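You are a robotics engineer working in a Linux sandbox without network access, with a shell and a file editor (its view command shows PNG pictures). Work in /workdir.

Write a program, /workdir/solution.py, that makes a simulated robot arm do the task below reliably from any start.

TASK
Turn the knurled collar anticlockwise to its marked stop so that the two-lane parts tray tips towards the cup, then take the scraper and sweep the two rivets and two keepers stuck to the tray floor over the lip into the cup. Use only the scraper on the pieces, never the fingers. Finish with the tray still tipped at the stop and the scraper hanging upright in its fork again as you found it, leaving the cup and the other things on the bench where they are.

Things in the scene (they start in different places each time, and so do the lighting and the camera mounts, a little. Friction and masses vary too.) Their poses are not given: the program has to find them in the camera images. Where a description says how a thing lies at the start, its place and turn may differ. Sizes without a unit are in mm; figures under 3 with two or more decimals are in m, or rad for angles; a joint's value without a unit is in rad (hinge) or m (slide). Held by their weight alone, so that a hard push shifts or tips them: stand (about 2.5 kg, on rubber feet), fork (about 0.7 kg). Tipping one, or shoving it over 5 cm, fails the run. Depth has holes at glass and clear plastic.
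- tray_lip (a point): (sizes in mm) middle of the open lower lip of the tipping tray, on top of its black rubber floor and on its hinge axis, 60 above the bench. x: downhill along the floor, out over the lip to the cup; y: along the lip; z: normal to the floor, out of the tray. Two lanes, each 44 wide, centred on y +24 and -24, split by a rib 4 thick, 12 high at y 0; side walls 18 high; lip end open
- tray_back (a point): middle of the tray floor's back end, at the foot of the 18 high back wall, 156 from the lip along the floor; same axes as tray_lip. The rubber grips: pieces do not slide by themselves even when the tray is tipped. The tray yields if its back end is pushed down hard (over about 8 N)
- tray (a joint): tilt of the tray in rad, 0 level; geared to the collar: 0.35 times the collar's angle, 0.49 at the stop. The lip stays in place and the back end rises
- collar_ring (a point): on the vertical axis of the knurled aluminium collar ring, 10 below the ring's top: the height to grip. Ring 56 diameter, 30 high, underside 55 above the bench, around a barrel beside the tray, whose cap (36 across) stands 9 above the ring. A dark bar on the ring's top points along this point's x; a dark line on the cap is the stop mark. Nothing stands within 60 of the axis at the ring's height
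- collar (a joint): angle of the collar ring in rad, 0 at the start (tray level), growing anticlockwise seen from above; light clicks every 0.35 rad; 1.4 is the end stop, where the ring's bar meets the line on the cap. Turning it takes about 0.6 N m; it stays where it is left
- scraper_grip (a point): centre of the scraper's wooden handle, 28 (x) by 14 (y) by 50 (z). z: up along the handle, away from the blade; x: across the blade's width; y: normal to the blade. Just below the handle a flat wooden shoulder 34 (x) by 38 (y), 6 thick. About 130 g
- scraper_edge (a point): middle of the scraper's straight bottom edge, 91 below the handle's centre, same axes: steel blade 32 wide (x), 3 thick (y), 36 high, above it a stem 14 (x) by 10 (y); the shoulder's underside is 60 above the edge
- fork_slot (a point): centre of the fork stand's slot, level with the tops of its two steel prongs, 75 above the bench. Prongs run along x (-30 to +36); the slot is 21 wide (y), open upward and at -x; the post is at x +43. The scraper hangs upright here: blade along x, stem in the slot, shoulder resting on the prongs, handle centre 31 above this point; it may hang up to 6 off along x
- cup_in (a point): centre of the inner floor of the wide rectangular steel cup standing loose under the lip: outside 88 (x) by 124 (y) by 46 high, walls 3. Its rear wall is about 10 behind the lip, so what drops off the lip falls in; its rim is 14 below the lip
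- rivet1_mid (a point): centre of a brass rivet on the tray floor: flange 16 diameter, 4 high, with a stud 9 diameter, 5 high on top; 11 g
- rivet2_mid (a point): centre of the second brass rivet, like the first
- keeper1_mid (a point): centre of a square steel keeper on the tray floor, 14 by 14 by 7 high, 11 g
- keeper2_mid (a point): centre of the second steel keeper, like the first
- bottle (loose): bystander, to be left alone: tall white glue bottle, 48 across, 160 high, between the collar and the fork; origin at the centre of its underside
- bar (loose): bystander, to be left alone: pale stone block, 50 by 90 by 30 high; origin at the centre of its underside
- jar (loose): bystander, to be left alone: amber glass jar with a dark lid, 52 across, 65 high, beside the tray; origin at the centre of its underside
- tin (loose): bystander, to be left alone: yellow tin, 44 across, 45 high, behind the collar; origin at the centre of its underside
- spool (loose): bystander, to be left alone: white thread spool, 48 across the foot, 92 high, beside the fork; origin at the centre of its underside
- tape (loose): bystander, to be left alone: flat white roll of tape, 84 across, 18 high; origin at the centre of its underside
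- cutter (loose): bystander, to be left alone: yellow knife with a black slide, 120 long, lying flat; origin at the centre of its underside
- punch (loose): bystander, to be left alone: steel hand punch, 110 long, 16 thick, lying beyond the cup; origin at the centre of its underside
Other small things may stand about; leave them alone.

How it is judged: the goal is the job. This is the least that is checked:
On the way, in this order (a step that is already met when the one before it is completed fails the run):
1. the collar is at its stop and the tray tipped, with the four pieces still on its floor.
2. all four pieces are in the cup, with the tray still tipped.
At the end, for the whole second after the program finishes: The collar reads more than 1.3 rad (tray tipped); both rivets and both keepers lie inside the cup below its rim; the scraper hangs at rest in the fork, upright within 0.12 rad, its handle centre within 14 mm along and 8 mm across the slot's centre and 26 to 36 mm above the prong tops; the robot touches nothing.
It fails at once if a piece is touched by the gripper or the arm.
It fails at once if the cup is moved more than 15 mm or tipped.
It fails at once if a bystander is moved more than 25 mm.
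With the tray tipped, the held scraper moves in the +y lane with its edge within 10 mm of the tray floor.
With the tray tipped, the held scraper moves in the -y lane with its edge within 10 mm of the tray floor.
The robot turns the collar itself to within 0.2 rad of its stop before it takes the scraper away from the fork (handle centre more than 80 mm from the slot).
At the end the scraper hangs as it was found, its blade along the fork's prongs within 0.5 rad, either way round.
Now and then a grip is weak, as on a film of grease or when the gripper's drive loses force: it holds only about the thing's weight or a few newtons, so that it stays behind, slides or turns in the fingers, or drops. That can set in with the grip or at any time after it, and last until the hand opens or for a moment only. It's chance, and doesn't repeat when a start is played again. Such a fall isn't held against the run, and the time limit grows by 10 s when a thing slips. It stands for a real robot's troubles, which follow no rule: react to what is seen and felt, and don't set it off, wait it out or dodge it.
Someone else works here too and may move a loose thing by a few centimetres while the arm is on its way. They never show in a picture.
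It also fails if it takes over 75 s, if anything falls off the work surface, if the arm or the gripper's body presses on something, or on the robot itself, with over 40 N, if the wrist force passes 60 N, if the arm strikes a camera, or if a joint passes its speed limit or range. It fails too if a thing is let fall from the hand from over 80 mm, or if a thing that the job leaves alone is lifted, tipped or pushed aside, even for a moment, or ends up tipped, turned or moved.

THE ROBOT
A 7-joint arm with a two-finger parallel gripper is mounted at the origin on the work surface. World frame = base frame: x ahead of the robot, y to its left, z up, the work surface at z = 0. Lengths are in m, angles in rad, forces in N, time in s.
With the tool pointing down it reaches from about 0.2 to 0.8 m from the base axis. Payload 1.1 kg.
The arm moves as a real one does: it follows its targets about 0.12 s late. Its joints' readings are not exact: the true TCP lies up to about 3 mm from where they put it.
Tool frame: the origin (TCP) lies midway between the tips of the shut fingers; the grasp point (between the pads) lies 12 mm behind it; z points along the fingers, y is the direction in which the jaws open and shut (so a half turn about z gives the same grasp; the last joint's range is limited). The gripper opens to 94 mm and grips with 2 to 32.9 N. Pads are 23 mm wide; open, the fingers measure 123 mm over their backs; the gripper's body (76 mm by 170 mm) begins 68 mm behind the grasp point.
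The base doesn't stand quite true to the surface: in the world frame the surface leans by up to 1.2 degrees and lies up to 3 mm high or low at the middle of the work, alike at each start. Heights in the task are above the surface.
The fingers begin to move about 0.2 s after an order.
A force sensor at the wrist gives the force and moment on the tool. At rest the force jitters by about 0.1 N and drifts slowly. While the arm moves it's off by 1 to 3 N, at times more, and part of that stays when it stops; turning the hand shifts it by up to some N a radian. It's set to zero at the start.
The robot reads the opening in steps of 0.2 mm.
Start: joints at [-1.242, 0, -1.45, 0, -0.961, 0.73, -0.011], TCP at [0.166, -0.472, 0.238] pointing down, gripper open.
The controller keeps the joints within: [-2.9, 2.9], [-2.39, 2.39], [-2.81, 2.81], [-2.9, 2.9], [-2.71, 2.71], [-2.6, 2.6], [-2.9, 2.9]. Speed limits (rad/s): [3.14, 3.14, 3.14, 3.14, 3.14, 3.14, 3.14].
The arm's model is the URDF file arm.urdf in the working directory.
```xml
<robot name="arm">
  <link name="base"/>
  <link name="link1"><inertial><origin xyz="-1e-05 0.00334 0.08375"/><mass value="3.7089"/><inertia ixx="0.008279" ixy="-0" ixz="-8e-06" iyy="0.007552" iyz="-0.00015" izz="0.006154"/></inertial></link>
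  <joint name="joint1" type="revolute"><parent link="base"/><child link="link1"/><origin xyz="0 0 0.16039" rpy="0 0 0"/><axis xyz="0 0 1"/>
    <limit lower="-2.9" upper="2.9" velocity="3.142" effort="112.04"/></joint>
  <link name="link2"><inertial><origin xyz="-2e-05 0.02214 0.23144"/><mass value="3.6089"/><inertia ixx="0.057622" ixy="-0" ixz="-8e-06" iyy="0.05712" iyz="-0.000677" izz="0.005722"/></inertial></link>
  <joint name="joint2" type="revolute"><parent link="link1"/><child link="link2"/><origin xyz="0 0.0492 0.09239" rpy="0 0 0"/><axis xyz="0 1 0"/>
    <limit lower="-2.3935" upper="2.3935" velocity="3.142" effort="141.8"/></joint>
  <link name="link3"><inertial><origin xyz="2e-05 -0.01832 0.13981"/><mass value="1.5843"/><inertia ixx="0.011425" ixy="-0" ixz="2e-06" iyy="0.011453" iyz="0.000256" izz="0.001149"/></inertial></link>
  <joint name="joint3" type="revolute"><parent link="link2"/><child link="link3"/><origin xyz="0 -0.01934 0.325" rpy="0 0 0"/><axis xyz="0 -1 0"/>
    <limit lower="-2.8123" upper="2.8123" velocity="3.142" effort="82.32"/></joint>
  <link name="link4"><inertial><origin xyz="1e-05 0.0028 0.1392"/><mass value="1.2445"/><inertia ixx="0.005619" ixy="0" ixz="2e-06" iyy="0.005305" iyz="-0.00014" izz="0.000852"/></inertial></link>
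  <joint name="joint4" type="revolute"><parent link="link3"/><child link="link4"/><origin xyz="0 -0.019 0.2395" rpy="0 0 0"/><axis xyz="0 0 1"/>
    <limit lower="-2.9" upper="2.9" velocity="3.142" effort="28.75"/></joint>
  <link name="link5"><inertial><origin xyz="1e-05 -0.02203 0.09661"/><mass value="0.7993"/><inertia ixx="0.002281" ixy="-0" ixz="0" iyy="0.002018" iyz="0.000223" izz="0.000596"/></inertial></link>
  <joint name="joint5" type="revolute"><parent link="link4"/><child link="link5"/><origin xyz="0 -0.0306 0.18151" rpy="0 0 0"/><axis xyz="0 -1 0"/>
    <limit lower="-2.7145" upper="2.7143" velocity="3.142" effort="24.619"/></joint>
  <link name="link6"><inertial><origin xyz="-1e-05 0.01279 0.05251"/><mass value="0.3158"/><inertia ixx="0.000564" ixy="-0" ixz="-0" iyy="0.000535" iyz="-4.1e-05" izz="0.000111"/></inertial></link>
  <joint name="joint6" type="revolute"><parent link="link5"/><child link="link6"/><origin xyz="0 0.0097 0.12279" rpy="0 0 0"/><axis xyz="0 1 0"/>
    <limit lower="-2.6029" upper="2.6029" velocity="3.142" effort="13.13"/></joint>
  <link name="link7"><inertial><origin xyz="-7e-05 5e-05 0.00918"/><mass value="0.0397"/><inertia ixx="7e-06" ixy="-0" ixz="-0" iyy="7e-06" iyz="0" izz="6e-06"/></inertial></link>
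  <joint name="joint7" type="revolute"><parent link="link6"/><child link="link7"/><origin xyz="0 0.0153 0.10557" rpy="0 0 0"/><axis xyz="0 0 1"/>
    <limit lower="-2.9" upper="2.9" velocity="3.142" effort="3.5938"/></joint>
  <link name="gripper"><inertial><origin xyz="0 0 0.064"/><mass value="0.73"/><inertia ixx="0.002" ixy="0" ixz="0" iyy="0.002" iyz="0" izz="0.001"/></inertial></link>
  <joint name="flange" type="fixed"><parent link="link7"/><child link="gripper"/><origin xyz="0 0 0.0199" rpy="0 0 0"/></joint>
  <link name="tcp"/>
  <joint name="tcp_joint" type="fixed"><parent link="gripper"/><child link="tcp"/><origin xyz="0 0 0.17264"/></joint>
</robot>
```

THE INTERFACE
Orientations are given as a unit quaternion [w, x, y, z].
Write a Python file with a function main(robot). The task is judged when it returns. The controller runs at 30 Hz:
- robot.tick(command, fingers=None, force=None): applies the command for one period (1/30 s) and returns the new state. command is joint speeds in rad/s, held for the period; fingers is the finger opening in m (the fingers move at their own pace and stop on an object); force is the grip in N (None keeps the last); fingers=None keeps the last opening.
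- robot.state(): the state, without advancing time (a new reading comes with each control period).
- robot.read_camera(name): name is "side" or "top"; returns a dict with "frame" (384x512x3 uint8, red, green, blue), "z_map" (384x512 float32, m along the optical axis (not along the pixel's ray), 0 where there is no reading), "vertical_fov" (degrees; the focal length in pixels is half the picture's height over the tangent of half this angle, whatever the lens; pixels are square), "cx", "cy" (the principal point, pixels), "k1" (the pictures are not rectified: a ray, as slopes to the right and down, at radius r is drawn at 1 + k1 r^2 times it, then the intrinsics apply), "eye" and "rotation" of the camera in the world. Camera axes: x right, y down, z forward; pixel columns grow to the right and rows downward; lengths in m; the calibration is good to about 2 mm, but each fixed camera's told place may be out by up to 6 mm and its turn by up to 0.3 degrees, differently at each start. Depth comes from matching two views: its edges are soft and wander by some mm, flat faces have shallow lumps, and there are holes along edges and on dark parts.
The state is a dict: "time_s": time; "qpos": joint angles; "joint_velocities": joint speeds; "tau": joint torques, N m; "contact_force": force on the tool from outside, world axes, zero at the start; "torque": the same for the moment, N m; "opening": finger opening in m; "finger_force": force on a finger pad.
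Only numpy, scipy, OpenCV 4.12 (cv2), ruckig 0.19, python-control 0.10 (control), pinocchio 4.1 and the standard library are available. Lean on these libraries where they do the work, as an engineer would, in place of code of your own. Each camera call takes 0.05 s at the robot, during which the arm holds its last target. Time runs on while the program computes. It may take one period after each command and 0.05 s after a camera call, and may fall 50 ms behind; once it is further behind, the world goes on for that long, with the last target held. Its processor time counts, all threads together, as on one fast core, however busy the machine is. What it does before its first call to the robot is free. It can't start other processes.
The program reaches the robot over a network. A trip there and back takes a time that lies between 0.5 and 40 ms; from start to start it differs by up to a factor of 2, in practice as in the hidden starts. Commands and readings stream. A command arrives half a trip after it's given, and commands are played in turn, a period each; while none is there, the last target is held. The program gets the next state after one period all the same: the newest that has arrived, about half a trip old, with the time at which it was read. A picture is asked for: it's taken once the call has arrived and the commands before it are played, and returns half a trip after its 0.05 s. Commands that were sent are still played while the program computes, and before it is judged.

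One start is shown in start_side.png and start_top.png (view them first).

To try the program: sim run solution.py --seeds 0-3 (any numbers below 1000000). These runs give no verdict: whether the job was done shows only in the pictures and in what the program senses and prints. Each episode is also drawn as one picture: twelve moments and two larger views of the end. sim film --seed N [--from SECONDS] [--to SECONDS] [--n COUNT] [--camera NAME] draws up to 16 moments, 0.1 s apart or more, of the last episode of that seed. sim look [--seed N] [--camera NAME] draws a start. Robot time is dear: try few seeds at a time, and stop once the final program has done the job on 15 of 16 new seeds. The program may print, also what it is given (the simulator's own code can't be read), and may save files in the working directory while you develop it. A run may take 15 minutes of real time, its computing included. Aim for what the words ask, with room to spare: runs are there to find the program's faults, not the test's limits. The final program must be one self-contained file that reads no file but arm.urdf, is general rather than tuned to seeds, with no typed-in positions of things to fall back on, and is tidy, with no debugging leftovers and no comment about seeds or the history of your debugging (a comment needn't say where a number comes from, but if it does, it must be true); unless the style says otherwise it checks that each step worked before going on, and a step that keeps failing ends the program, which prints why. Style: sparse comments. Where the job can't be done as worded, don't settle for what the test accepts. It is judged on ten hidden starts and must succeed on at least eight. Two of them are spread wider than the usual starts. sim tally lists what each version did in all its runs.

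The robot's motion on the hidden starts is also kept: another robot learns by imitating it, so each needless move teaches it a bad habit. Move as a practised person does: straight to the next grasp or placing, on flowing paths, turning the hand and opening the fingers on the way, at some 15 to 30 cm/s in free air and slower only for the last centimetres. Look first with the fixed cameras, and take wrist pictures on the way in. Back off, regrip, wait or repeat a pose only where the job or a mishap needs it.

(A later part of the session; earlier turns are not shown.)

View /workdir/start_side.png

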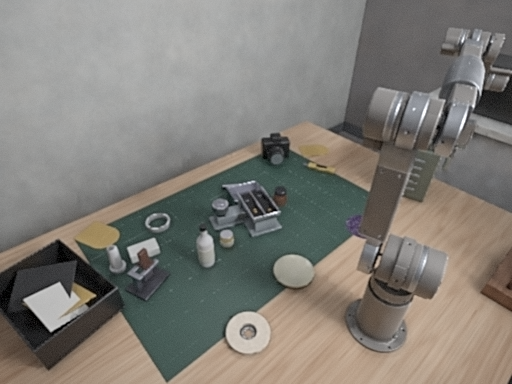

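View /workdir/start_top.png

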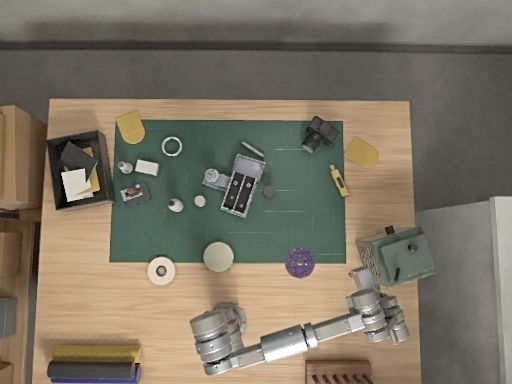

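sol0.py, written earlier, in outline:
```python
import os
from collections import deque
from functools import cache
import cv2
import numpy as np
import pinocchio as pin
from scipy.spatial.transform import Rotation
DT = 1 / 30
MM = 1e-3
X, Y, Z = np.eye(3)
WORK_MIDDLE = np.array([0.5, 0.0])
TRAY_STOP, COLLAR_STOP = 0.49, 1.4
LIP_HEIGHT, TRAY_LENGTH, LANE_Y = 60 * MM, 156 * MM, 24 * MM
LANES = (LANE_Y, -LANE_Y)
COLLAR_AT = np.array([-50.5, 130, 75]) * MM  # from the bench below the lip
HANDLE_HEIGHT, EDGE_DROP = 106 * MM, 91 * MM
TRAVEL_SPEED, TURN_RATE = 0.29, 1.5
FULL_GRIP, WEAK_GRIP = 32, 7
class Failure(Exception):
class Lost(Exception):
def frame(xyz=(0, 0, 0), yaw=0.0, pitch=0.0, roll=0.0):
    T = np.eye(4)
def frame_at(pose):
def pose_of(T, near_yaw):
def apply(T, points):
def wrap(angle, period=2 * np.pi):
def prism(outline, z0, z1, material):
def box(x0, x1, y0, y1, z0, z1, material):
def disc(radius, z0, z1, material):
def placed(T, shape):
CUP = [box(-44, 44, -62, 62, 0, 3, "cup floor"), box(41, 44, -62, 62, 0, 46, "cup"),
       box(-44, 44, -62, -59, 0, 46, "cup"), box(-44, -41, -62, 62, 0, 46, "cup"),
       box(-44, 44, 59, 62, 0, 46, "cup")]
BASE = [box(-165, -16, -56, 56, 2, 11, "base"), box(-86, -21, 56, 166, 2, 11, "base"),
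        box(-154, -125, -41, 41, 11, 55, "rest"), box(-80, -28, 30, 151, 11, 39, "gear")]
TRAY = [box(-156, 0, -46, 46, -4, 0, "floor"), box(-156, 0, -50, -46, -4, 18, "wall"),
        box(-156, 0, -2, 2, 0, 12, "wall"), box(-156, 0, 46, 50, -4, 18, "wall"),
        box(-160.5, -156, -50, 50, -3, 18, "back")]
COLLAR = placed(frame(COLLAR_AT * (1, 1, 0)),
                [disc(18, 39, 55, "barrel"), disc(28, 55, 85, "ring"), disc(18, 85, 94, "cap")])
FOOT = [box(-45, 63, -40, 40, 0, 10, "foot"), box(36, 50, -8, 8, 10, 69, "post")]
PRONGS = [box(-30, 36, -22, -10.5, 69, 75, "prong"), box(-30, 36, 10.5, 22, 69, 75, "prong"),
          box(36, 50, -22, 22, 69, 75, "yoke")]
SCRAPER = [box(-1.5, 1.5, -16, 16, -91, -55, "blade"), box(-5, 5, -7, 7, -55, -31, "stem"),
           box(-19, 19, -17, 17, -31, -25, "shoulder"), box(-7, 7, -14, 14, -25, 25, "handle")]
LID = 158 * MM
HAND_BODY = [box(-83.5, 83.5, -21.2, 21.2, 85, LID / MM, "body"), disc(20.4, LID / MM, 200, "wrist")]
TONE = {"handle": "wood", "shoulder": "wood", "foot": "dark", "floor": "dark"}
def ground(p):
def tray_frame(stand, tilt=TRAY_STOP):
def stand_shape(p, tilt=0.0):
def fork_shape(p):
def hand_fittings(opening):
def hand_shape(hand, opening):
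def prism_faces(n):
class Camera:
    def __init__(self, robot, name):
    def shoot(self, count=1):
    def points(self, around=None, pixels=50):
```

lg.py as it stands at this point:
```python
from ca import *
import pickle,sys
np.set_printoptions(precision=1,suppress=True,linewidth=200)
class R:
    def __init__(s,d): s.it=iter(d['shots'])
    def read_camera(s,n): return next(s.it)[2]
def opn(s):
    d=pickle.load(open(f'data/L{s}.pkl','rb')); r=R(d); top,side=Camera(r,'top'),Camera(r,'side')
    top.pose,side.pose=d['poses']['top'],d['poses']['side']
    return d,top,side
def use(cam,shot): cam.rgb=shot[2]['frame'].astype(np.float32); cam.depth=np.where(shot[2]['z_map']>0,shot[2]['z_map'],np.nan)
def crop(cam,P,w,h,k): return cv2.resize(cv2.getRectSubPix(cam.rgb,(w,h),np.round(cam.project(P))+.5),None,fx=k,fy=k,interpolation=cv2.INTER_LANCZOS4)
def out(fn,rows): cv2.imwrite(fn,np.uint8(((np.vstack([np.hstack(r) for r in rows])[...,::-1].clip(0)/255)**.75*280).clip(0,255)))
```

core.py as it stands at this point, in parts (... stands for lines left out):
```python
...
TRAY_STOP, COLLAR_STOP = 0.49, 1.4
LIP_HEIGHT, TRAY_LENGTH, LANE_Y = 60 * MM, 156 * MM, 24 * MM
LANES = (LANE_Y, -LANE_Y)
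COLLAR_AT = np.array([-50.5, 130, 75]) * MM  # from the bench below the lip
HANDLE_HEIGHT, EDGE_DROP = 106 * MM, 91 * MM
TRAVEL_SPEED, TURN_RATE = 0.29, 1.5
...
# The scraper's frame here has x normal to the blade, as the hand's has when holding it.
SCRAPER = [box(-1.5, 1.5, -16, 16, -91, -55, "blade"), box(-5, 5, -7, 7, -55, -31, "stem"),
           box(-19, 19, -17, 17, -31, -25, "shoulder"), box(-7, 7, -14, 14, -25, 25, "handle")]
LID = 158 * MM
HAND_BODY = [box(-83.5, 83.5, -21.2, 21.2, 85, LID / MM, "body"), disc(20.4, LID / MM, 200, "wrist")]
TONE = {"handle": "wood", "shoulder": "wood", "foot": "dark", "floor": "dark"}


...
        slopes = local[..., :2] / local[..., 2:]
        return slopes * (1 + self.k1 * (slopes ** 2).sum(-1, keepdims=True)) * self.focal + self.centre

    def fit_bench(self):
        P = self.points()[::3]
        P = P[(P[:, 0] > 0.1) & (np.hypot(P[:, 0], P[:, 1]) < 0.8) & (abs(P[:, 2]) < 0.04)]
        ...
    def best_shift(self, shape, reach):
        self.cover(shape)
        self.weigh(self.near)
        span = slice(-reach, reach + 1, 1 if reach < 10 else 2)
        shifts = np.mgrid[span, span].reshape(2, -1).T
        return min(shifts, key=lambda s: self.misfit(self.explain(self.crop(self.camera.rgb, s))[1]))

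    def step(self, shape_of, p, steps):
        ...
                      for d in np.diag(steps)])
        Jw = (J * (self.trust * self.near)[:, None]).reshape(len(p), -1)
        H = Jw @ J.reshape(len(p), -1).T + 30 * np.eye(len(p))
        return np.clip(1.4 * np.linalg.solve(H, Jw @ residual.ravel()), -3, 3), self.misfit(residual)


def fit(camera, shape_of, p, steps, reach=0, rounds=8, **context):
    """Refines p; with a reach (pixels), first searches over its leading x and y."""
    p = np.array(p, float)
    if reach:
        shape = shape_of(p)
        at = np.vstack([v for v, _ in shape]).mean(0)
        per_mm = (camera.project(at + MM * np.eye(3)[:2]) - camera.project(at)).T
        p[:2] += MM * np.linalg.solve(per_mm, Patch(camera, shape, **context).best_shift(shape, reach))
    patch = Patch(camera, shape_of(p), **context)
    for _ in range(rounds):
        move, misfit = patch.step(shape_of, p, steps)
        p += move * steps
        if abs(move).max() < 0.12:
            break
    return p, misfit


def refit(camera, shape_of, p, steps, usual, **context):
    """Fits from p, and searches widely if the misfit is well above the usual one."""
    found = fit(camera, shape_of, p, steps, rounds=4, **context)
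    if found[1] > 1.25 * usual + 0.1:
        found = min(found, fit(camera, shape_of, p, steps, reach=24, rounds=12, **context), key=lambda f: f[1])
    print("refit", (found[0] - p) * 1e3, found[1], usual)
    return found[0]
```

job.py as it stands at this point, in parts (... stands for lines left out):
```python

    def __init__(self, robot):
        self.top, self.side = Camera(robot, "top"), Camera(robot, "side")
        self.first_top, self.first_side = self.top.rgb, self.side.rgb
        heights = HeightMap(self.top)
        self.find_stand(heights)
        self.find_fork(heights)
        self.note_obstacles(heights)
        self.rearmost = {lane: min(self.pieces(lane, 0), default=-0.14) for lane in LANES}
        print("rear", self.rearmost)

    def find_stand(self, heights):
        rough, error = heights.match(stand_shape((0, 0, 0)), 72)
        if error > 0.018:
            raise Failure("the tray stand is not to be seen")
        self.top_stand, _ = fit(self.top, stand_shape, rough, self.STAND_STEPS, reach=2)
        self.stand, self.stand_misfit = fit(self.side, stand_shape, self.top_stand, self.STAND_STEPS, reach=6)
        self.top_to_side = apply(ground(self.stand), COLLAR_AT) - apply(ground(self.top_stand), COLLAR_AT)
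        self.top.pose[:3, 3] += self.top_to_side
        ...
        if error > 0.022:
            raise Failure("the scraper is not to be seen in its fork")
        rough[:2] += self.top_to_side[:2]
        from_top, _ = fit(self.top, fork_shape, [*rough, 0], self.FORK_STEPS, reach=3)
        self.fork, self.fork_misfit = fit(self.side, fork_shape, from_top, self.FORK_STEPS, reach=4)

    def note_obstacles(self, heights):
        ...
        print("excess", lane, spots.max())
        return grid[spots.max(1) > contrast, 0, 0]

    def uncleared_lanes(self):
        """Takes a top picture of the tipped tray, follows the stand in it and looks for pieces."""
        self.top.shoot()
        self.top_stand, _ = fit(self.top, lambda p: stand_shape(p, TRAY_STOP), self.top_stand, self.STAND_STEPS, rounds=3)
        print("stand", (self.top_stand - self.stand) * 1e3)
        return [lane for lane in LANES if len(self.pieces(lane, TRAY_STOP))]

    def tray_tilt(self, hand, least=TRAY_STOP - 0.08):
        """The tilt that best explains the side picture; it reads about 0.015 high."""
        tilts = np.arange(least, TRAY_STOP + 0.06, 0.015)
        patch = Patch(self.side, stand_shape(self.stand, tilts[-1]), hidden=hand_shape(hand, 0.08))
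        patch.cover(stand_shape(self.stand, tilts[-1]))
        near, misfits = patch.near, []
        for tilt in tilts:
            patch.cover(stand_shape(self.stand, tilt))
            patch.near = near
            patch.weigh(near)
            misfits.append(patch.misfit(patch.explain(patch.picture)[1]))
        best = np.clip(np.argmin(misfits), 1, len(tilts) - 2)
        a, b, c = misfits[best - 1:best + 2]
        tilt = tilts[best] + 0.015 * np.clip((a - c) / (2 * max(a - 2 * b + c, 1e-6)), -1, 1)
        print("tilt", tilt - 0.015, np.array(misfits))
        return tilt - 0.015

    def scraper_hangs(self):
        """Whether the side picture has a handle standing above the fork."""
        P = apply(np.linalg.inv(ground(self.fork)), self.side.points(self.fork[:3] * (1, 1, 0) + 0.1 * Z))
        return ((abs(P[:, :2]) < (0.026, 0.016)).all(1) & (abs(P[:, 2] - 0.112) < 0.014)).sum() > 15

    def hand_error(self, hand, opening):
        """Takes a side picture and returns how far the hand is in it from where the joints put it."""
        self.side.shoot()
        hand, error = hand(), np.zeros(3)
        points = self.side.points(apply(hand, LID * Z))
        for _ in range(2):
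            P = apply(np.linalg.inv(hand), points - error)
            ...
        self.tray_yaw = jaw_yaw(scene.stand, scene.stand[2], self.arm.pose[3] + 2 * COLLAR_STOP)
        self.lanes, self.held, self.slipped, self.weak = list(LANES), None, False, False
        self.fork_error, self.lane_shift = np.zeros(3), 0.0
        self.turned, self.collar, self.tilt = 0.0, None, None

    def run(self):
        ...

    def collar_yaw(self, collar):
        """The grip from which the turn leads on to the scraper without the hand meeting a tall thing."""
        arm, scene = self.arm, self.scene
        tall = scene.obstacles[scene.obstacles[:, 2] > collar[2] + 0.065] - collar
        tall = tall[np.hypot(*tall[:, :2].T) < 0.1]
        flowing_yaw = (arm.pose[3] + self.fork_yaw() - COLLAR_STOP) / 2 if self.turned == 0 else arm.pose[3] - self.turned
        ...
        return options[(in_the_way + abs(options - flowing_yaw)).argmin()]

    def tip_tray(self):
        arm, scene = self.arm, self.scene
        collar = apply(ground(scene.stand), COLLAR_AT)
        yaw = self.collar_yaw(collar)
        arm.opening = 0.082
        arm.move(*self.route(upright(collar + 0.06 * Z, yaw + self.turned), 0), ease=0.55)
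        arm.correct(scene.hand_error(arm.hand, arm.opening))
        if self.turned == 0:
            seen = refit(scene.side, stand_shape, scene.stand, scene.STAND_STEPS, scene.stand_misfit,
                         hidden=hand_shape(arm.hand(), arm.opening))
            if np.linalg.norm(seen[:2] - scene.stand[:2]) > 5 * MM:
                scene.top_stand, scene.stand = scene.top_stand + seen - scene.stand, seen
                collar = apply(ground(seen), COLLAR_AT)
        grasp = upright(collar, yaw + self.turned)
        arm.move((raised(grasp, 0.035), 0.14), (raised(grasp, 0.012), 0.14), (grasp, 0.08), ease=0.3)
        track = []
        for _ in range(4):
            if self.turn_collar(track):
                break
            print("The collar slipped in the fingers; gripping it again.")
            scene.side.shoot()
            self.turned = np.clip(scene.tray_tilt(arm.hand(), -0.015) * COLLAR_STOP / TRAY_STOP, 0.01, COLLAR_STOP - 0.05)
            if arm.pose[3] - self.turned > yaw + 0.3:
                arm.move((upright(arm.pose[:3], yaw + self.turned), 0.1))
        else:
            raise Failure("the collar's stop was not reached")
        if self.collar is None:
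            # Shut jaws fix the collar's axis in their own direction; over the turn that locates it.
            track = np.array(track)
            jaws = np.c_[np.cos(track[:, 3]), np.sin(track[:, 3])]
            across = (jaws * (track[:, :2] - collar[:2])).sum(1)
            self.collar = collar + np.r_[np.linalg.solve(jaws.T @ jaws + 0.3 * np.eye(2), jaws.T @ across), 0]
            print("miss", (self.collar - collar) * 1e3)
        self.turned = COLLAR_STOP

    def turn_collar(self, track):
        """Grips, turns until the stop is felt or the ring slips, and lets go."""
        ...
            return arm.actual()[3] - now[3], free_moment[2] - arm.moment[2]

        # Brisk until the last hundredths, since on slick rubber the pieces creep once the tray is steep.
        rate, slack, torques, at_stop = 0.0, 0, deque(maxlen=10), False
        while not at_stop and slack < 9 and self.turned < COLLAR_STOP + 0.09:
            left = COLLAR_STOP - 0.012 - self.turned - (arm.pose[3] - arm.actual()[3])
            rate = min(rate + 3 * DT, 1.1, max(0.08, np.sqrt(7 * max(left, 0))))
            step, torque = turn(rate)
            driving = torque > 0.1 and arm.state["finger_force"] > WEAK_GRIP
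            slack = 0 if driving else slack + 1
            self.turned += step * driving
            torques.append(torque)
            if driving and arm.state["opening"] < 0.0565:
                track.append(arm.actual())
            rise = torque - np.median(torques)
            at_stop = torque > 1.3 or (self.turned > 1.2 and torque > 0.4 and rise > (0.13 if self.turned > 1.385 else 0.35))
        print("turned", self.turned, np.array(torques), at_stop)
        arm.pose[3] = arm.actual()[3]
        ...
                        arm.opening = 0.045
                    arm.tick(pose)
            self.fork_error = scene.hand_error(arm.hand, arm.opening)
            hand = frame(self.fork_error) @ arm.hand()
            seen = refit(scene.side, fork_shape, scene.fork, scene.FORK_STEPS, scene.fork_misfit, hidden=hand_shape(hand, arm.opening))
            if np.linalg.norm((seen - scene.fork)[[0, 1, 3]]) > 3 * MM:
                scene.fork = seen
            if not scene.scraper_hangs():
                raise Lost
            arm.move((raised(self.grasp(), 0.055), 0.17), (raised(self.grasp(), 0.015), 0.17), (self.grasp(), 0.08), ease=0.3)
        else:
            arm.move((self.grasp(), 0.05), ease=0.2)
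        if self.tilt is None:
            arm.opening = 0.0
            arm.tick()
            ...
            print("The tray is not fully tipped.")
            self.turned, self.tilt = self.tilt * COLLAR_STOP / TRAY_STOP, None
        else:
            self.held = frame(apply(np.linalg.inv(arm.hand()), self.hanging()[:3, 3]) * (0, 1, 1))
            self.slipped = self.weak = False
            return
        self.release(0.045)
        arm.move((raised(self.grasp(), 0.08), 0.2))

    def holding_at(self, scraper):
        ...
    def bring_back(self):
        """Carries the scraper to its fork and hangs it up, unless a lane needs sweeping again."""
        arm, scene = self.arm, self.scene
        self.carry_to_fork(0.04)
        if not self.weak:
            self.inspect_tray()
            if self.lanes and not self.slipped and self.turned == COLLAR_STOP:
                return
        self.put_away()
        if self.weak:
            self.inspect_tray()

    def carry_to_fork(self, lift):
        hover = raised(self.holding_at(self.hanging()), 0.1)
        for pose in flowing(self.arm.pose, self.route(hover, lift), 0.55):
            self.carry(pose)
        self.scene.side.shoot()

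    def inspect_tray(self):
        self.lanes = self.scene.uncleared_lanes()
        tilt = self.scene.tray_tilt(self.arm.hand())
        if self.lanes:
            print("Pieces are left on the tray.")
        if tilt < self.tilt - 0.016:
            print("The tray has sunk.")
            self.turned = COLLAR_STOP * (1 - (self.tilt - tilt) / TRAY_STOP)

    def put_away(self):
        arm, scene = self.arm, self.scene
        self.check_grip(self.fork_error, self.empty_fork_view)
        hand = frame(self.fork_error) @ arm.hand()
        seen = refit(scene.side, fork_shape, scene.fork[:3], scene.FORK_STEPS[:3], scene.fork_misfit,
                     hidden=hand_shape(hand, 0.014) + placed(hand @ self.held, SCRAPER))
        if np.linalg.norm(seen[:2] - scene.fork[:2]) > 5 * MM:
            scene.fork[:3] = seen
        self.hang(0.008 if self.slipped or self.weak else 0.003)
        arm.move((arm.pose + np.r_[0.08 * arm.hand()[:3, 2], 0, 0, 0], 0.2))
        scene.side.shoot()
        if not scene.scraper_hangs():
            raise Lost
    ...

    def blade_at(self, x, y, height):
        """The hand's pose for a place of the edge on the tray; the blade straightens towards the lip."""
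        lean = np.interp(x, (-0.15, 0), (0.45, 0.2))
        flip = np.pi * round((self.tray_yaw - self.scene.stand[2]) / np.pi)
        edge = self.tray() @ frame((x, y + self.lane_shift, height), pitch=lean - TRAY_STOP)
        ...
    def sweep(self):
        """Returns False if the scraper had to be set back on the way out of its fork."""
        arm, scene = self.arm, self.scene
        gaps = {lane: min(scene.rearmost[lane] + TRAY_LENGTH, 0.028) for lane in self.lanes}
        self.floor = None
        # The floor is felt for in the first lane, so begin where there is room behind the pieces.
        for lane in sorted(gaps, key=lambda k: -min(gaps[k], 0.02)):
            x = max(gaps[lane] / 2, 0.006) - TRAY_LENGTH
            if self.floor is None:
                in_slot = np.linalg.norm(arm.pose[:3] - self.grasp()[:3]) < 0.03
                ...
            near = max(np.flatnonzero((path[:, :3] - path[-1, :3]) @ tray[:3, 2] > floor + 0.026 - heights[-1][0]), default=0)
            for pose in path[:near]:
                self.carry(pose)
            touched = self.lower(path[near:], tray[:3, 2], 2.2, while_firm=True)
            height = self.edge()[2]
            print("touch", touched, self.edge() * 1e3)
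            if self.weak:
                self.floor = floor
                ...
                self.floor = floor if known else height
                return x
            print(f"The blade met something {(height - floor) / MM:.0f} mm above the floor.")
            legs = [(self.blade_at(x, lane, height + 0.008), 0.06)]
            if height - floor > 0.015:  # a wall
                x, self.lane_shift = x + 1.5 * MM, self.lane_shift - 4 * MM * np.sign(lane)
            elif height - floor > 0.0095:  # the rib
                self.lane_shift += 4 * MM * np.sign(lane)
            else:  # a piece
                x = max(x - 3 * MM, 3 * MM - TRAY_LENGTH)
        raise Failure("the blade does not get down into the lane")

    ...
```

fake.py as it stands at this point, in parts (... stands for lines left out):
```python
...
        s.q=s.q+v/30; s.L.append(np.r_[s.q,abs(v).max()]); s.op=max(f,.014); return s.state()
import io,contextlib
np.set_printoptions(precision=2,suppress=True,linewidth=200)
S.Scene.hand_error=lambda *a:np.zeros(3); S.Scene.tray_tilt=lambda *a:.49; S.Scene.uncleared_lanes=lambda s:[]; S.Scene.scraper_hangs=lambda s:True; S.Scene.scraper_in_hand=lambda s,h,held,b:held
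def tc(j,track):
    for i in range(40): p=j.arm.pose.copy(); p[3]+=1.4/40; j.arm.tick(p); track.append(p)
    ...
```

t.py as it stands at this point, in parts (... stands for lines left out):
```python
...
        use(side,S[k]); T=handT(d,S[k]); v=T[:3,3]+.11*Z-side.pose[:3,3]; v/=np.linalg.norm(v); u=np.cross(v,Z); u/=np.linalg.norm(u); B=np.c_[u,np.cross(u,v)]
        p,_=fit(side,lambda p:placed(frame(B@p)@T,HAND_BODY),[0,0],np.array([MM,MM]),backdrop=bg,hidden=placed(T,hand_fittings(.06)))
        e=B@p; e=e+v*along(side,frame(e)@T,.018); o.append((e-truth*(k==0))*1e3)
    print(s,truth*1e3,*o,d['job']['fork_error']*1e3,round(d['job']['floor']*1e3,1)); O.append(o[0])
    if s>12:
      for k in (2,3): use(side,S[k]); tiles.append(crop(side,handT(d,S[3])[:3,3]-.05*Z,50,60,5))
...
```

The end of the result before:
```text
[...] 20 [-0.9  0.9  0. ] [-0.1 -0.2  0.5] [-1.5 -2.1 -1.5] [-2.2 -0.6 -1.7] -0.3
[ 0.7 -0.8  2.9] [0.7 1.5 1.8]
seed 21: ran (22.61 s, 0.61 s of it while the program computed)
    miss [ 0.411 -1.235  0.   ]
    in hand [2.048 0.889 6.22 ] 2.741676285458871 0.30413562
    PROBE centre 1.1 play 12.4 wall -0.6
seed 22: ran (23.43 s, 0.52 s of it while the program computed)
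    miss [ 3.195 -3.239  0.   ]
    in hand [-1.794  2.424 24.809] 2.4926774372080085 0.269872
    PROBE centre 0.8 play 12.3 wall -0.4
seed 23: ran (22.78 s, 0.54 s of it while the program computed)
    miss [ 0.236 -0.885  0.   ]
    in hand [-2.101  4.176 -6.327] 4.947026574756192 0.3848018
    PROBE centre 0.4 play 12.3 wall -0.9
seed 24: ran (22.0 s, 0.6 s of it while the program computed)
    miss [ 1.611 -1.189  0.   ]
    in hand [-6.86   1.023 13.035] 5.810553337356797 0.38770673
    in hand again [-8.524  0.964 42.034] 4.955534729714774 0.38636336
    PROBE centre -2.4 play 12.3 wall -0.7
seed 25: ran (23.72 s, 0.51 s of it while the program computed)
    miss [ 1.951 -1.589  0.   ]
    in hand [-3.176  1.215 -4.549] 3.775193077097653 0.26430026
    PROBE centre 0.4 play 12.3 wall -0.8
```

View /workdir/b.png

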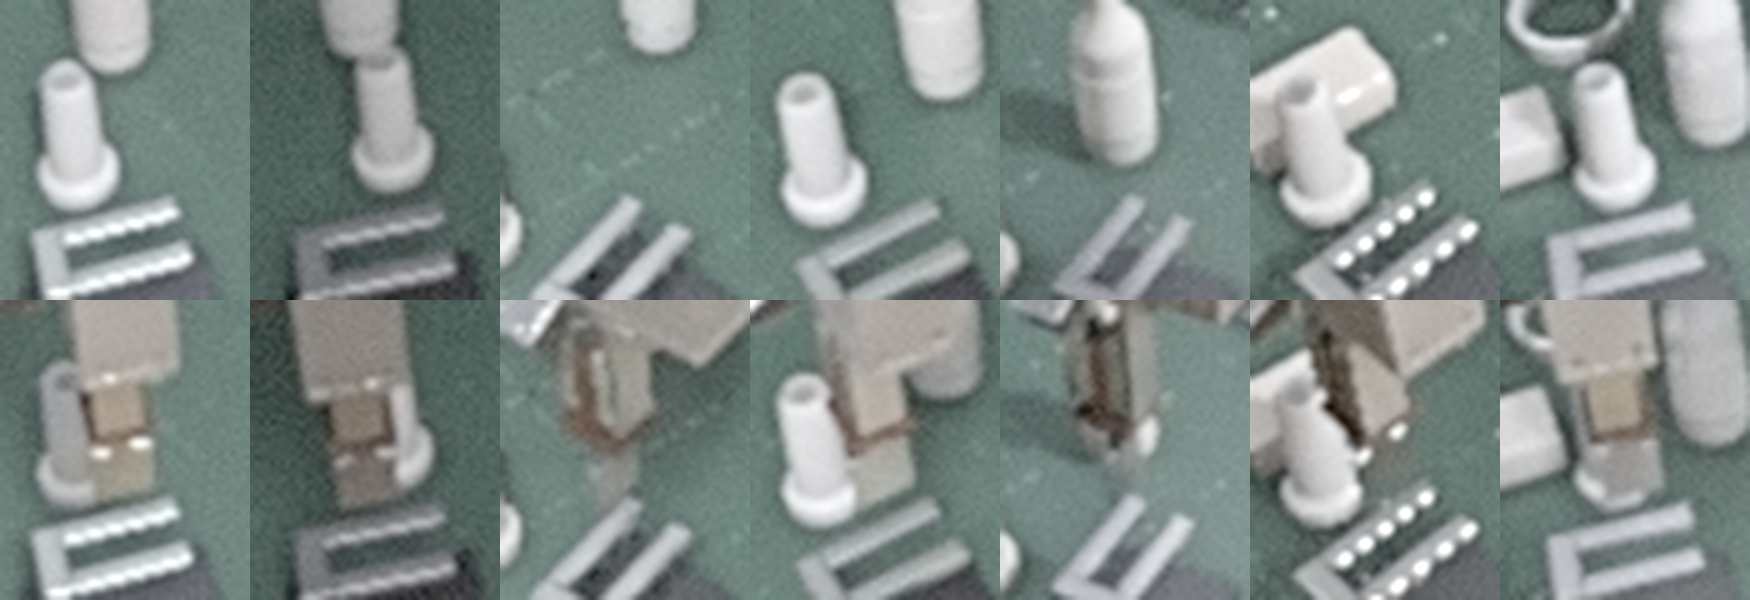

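```bash
cd /workdir; python - <<'E'
def rep(a,b,n=1):
    global s
    assert s.count(a)==n,(s.count(a),a)
    s=s.replace(a,b)
def between(a,b,new):
    global s
    i=s.index(a); j=s.index(b,i) if b else len(s); s=s[:i]+new+s[j:]
s=open('core.py').read()
rep('''        span = slice(-reach, reach + 1, 1 if reach < 10 else 2)
        shifts = np.mgrid[span, span].reshape(2, -1).T
''','''        shifts = np.mgrid[-reach:reach + 1, -reach:reach + 1].reshape(2, -1).T
''')
rep("-3, 3), self.misfit(residual)","-3, 3)")
between("def fit(",None,'''def fit(camera, shape_of, p, steps, reach=0, rounds=8, **context):
    """Refines p; with a reach (pixels), first searches over its leading x and y."""
    p = np.array(p, float)
    if reach:
        shape = shape_of(p)
        p[:2] += camera.slide(shape, Patch(camera, shape, **context).best_shift(shape, reach))
    patch = Patch(camera, shape_of(p), **context)
    for _ in range(rounds):
        move = patch.step(shape_of, p, steps)
        p += move * steps
        if abs(move).max() < 0.12:
            break
    return p


def misfits(camera, shapes, **context):
    """How badly each of the shapes explains the pixels that any of them covers."""
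    patch = Patch(camera, sum(shapes, []), **context)
    patch.cover(sum(shapes, []))
    near, found = patch.near, []
    for shape in shapes:
        patch.cover(shape)
        patch.near = near
        patch.weigh(near)
        found.append(patch.misfit(patch.explain(patch.picture - patch.bare * patch.backdrop)[1]))
    return np.array(found)


def displacement(camera, shape, earlier, hidden, reach=36):
    """How far over the bench a shape has gone since an earlier picture; None if it has stayed."""
    patch = Patch(camera, shape, hidden=hidden)
    patch.cover(shape)
    mask = np.float32(patch.seen * (patch.bare[:, 0] < 0.9) > 0.5).reshape(patch.size[::-1])
    middle = patch.corner + (patch.size - 1) / 2
    then, now = (cv2.GaussianBlur(cv2.getRectSubPix(rgb, size, middle) @ Patch.MIX.T, (0, 0), 0.8)
                 for rgb, size in ((earlier, patch.size), (camera.rgb, patch.size + 2 * reach)))
    likeness = np.nan_to_num(cv2.matchTemplate(now, then, cv2.TM_CCOEFF_NORMED, mask=mask), posinf=0)
    shift = np.array(cv2.minMaxLoc(likeness)[3]) - reach
    print("likeness", shift, likeness.max(), likeness[reach, reach])
    return camera.slide(shape, shift) if abs(shift).max() > 1 and likeness.max() > likeness[reach, reach] + 0.1 else None
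''')
rep('''    def fit_bench(''','''    def slide(self, shape, pixels):
        """The level move that shifts a shape by so many pixels."""
        at = np.vstack([v for v, _ in shape]).mean(0)
        return MM * np.linalg.solve((self.project(at + MM * np.array([X, Y])) - self.project(at)).T, pixels)

    def beyond_box(self, T, low, high):
        """How much further off than the faces of a box, placed at T, the depth readings there are."""
        col, row = np.maximum(self.project(apply(T, (low + high) / 2)).astype(int) - 50, 0)
        window, local = np.s_[row:row + 100, col:col + 100], np.linalg.solve(T, self.pose)
        rays = self.rays[window] @ local[:3, :3].T
        a, b = (low - local[:3, 3]) / rays, (high - local[:3, 3]) / rays
        enter, leave = np.minimum(a, b).max(-1), np.maximum(a, b).min(-1)
        gaps = (self.depth[window] - enter)[cv2.erode(np.uint8(enter < leave), np.ones((7, 7))) > 0]
        gaps = gaps[abs(gaps) < 0.03]
        return np.median(gaps) if len(gaps) > 30 else 0.0

    def fit_bench(''')
rep('''LID = 158 * MM
HAND_BODY = [box(-83.5, 83.5, -21.2, 21.2, 85, LID / MM, "body"), disc(20.4, LID / MM, 200, "wrist")]
''','''HAND_BODY = [box(-83.5, 83.5, -21.2, 21.2, 85, 158, "body"), disc(20.4, 158, 200, "wrist")]
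HAND_BODY_IN_DEPTH = np.array([[-83.5, -18, 85], [83.5, 18, 158]]) * MM
''')
rep("[-50.5, 130, 75]","[-50, 130, 75]")
open('core.py','w').write(s)

s=open('job.py').read()
rep("self.top_stand, _ = fit","self.top_stand = fit",2); rep("self.stand, self.stand_misfit = fit","self.stand = fit")
rep("from_top, _ = fit","from_top = fit"); rep("self.fork, self.fork_misfit = fit","self.fork = fit")
rep("self.first_top, self.first_side = self.top.rgb, self.side.rgb","self.first_top = self.top.rgb\n        self.first_side = self.fork_view = self.side.rgb")
rep('        print("rear", self.rearmost)\n','')
between("    def uncleared_lanes","    def scraper_hangs",'''    def uncleared_lanes(self):
        """Follows the stand in the top picture of the tipped tray, and looks for pieces on it."""
        self.top_stand = fit(self.top, lambda p: stand_shape(p, TRAY_STOP), self.top_stand, self.STAND_STEPS, rounds=3)
        print("stand", (self.top_stand - self.stand) * 1e3)
        return [lane for lane in LANES if len(self.pieces(lane, TRAY_STOP))]

    def collar_angle(self):
        """Takes a top picture and reads the collar's angle, to about 0.1, from the tray's height."""
        self.top.shoot()
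        P = apply(np.linalg.inv(tray_frame(self.top_stand, 0)), self.top.points(self.top_stand * (1, 1, 0), 60))
        P = P[(abs(abs(P[:, 1]) - LANE_Y) < 0.012) & (abs(P[:, 0] + 0.09) < 0.035) & (P[:, 2] < 0.09)]
        print("angle", len(P), np.median(np.arctan2(P[:, 2], -P[:, 0])) * COLLAR_STOP / TRAY_STOP)
        return np.median(np.arctan2(P[:, 2], -P[:, 0])) * COLLAR_STOP / TRAY_STOP if len(P) > 30 else np.nan

    def follow_stand(self, hidden):
        move = displacement(self.side, stand_shape(self.stand), self.first_side, hidden)
        if move is not None:
            print("The stand has been moved.")
            seen = fit(self.side, stand_shape, self.stand + (*move, 0), self.STAND_STEPS, reach=2, rounds=12, hidden=hidden)
            self.top_stand, self.stand = self.top_stand + seen - self.stand, seen

    def follow_fork(self, hidden, empty):
        shape, n = fork_shape(self.fork), 3 if empty else 4
        scraper = [part for part in shape if part[1] in ("shoulder", "handle")]
        move = displacement(self.side, shape, self.fork_view, hidden + scraper * empty)
        if move is not None:
            print("The fork has been moved.")
            self.fork[:2] += move
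            self.fork_view = self.side.rgb
        if move is not None or not empty:
            self.fork[:n] = fit(self.side, fork_shape, self.fork[:n], self.FORK_STEPS[:n], hidden=hidden,
                                **(dict(rounds=2) if move is None else dict(reach=3, rounds=12)))

''')
between("        hand, error = hand(), np.zeros(3)","class Job",'''        hand = hand()
        sight = apply(hand, 0.12 * Z) - self.side.pose[:3, 3]
        sight /= np.linalg.norm(sight)
        across = np.linalg.svd([sight])[2][1:]
        error = np.zeros(2)
        for rounds in (5, 8):
            error = fit(self.side, lambda p: placed(frame(p @ across) @ hand, HAND_BODY), error, np.full(2, 1.5 * MM),
                        rounds=rounds, backdrop=self.first_side, hidden=placed(frame(error @ across) @ hand, hand_fittings(opening)))
        error = error @ across
        error += sight * self.side.beyond_box(frame(error) @ hand, *HAND_BODY_IN_DEPTH)
        print("hand", error * 1e3)
        if np.linalg.norm(error) > 0.03:
            raise Failure("the hand is not where the side camera should show it")
        return error

    def scraper_in_hand(self, hand, held, backdrop):
        """The scraper's frame in the hand's: held, unless the side picture clearly shows a slip."""
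        def slipped(p):
            return frame(p[0] * Z, roll=p[1]) @ held

        def shape_of(p):
            return placed(hand @ slipped(p), SCRAPER[:3])

        steps = np.array([1.5 * MM, 0.02])
        context = dict(backdrop=backdrop, hidden=hand_shape(hand, 0.014))
        guesses = [(0, 0), (-0.012, 0), (-0.026, 0), (-0.004, 0.2), (-0.004, -0.2), (-0.018, 0.3), (-0.018, -0.3)]
        best = misfits(self.side, [shape_of(p) for p in guesses], **context).argmin()
        p = fit(self.side, shape_of, guesses[best], steps, rounds=8 if best else 3, **context)
        moved = np.linalg.norm(apply(slipped(p), -EDGE_DROP * Z) - apply(held, -EDGE_DROP * Z))
        print("in hand", best, p * 1e3, moved * 1e3)
        if moved < 7 * MM:
            return held
        before, after = misfits(self.side, [shape_of((0, 0)), shape_of(p)], **context)
        print("in hand again", before, after)
        return slipped(p) if after < 0.75 * before else held


''')
rep("self.turned, self.collar, self.tilt = 0.0, None, None","self.turned, self.collar, self.tray_seen = 0.0, None, False")
between("        if self.turned == 0:\n            seen","        grasp = upright",'''        if self.turned == 0:
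            scene.follow_stand(hand_shape(arm.hand(), arm.opening))
            collar = apply(ground(scene.stand), COLLAR_AT)
''')
between("            scene.side.shoot()\n            self.turned = np.clip","            if arm.pose[3] - self",'''            seen = scene.collar_angle()
            self.turned = np.clip(seen if abs(seen - self.turned) > 0.12 else self.turned, 0.01, COLLAR_STOP - 0.1)
''')
rep("        if self.collar is None:\n","        if self.collar is None or self.tray_seen is None:\n") if 0 else None
between("        rate, slack, torques","            driving =",'''        rate, slack, torques, at_stop = 0.0, 0, deque(maxlen=10), False
        doubt, creep = (0.12, 0.2) if self.turned else (0.012, 0.08)
        while not at_stop and slack < 9 and self.turned < COLLAR_STOP + 0.08 + doubt:
            left = COLLAR_STOP - doubt - self.turned - (arm.pose[3] - arm.actual()[3])
            rate = min(rate + 3 * DT, 1.1, max(creep, np.sqrt(7 * max(left, 0))))
            step, torque = turn(rate)
''')
rep("at_stop = torque > 1.3 or (self.turned > 1.2 and torque > 0.4 and rise > (0.13 if self.turned > 1.385 else 0.35))",
    "at_stop = torque > 1.1 or (len(torques) == 10 and self.turned > 1.385 and torque > 0.35 and rise > 0.13)")
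rep("            rise = torque - np.median(torques)\n","            rise = torque - min(torques)\n") if 0 else None
between("            hand = frame(self.fork_error) @ arm.hand()\n            seen = refit","            if not scene.scraper_hangs",'''            scene.follow_fork(hand_shape(frame(self.fork_error) @ arm.hand(), arm.opening), empty=False)
''')
between("        if self.tilt is None:","        else:\n            self.held = frame(apply",'''        if not self.tray_seen:
            arm.opening, arm.grip, self.tray_seen = 0.0, FULL_GRIP, True
            arm.tick()
            if not self.inspect_tray() and self.turned == COLLAR_STOP:
                print("The pieces have slid off the tray by themselves; sweeping both lanes all the same.")
        if abs(self.close(FULL_GRIP) - 0.014) > 4 * MM:
            print("The scraper's handle is not between the fingers.")
        elif self.turned == COLLAR_STOP:
            self.held = frame(apply(np.linalg.inv(arm.hand()), self.hanging()[:3, 3]) * (0, 1, 1))
            self.slipped = self.weak = False
            return
''')
rep('''        else:
            self.held = frame(apply(np.linalg.inv(arm.hand()), self.hanging()[:3, 3]) * (0, 1, 1))
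            self.slipped = self.weak = False
            return
''','')
between("        arm, scene = self.arm, self.scene\n        self.carry_to_fork","    def carry_to_fork",'''        self.carry_to_fork(0.04)
        hurried = self.weak
        if hurried:
            self.put_away()
        self.lanes = self.inspect_tray()
        if self.lanes:
            print("Pieces are left on the tray.")
        if not hurried and (not self.lanes or self.slipped or self.turned < COLLAR_STOP):
            self.put_away()

''')
between("    def inspect_tray","        self.hang(0.008",'''    def inspect_tray(self):
        """Checks that the tray is still tipped, and returns the lanes that have pieces in them."""
        angle = self.scene.collar_angle()
        if angle < COLLAR_STOP - 0.16:
            print("The tray is not fully tipped.")
            self.turned = max(angle, 0.01)
            return self.lanes
        return self.scene.uncleared_lanes()

    def put_away(self):
        arm, scene = self.arm, self.scene
        self.check_grip(self.fork_error, self.empty_fork_view)
        hand = frame(self.fork_error) @ arm.hand()
        scene.follow_fork(hand_shape(hand, 0.014) + placed(hand @ self.held, SCRAPER), empty=True)
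''')
rep("        self.turned = COLLAR_STOP\n","        self.turned, self.tray_seen = COLLAR_STOP, False\n")
rep("x = max(gaps[lane] / 2, 0.006) - TRAY_LENGTH","x = max(gaps[lane] / 2 - 1.5 * MM, 4 * MM) - TRAY_LENGTH")
rep("+ TRAY_LENGTH, 0.028)","+ TRAY_LENGTH, 0.03)")
rep("(0.45, 0.2))","(0.47, 0.2))")
rep("x = max(x - 3 * MM, 3 * MM - TRAY_LENGTH)","x = max(x - 3 * MM, 2 * MM - TRAY_LENGTH)")
rep('''            legs = [(self.blade_at(x, lane, height + 0.008), 0.06)]
''','''            self.turned = COLLAR_STOP - 0.1 if self.pressed(free) else self.turned
            legs = [(self.blade_at(x, lane, height + 0.008), 0.06)]
''') if 0 else None
rep('''            touched = self.lower(path[near:], tray[:3, 2], 2.2, while_firm=True)
            height = self.edge()[2]
''','''            free = arm.force
            touched = self.lower(path[near:], tray[:3, 2], 2.2, while_firm=True)
            height = self.edge()[2]
''')
rep('''            legs = [(self.blade_at(x, lane, height + 0.008), 0.06)]
''','''            for _ in range(4):
                arm.tick()
                if (arm.force - free) @ tray[:3, 2] > 8:  # enough to make the tray yield
                    self.turned = COLLAR_STOP - 0.1
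            legs = [(self.blade_at(x, lane, height + 0.008), 0.06)]
''')
open('job.py','w').write(s)
s=open('fake.py').read()
s=s.replace("S.Scene.tray_tilt=lambda *a:.49","S.Scene.collar_angle=lambda *a:1.4")
open('fake.py','w').write(s)
E
cat core.py armx.py job.py > sol0.py; python fake.py sol0
cat > t.py <<'E'
from sol0 import *
from lg import opn,use,crop,out
import pickle,io,contextlib,time,sol0
np.set_printoptions(precision=1,suppress=True,linewidth=200)
M=pin.buildModelFromUrdf('arm.urdf')
def handT(d,t):
    q=d['ticks'][t[1]-1][3]['qpos']*.3+.7*d['ticks'][t[1]][3]['qpos']
    class RR:
        def state(s): return dict(qpos=q)
    return frame_at(Arm(RR(),M,d['bench']).pose)
for s in (6,9,13,14,15,16,17,19,20):
    d,top,side=opn(s); side.__class__=Camera; bg=first=side.rgb.copy(); S=[x for x in d['shots'][4:] if x[0]=='side']; sc=Scene.__new__(Scene); sc.side=side; J=d['job']; o=[]
    buf=io.StringIO()
    with contextlib.redirect_stdout(buf):
      for k,err in ((2,apply(ground(J['stand']),COLLAR_AT)-J['collar']),(3,J['fork_error'])):
        use(side,S[k]); T=frame(err)@handT(d,S[k]); true=frame(.004*Z); e=[]
        for dz,r in ((0,0),(-.01,0),(-.02,0),(-.028,0),(0,.15),(-.01,-.25)):
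            h=np.linalg.inv(frame(dz*Z,roll=r))@true; t=time.process_time(); g=sc.scraper_in_hand(T,h,bg); e.append(np.linalg.norm(apply(g,-.091*Z)-apply(true,-.091*Z))*1e3)
            if dz==r==0: dt=time.process_time()-t
        o.append(np.array(e)); bg=side.rgb.copy()
      for k,empty in ((1,False),(3,True)):
        use(side,S[k]); T=frame(J['fork_error'])@handT(d,S[k]); hid=hand_shape(T,.045)+placed(T,SCRAPER)*empty; e=[]
        for px in ((0,0),(14,0),(-10,9),(5,-14)):
            sc.fork=J['fork'].copy(); sc.fork[:2]+=side.slide(fork_shape(sc.fork),px); sc.fork_view=np.roll(first,px[::-1],(0,1)); sc.follow_fork(hid,empty); e.append(np.linalg.norm(sc.fork[:2]-J['fork'][:2])*1e3)
        o.append(np.array(e))
    print(s,*o,round(dt,3))
E
python t.py
```

```text
0 24.633333333333333 [-1.24 -0.09 -1.58 -0.07 -1.3   0.58 -1.73] [ 0.49  0.77 -0.61  0.05 -0.69  1.12  0.2   1.05] [-101.  -93.] 0.173
6 25.066666666666666 [-1.24 -0.1  -1.59 -0.16 -1.37  0.36 -1.93] [ 0.7   0.84 -0.5   0.06 -0.73  1.25  0.36  1.05] [ -99. -142.] 0.177
11 26.0 [-1.24 -0.08 -1.56 -0.   -1.47  0.38 -1.59] [ 0.85  0.96 -0.31  0.13 -0.71  1.37  0.58  1.05] [ -90. -104.] 0.119
6 [0.  3.3 3.2 3.4 3.1 3.3] [0.  3.8 3.7 3.7 3.9 3.9] [0.2 0.2 0.2 0.2] [0.  0.4 0.3 0.4] 0.012
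9 [ 0.  10.   4.6  4.5  3.6  4.6] [ 0.  10.   4.5  4.5  4.6  4.5] [0.4 4.3 4.4 4.3] [0.  0.2 0.3 0.2] 0.013
13 [ 0.  10.   4.4  4.5  4.4  4.4] [ 0.  10.   6.9  2.  13.   6. ] [0.1 0.1 6.4 0.1] [0.  0.4 6.5 0.5] 0.021
14 [ 0.   3.5  3.2  3.5 13.   3.4] [0.  3.6 3.9 3.  3.6 3.6] [0.1 0.1 6.5 0.1] [0.  6.8 6.8 6.8] 0.012
15 [0.  3.1 3.2 3.1 3.1 3.2] [ 0.   3.8  5.4  5.8 13.   3.7] [0.2 0.2 0.1 0.2] [0.  0.1 0.1 0.1] 0.011
16 [0.  1.9 1.9 1.9 1.9 1.9] [ 0.  10.   3.4  3.2  3.4  3.3] [0.  0.1 0.1 0.1] [0.  2.6 2.2 1.5] 0.012
17 [0.  2.5 2.5 2.6 2.4 2.7] [ 0.  10.   4.2  4.1 13.   4.4] [0.2 0.3 0.3 0.4] [0.  0.  0.3 0.5] 0.011
19 [0.  3.6 3.8 4.  3.5 3.7] [ 0.  10.   5.7  5.4  5.5  5.7] [0.2 2.8 2.5 2.6] [0.  3.5 3.7 3.2] 0.012
20 [0.  1.  0.8 1.1 0.9 1.1] [0.  3.9 3.7 3.7 3.8 4. ] [0.5 0.4 0.4 0.4] [0.  0.3 0.4 0.2] 0.011
```

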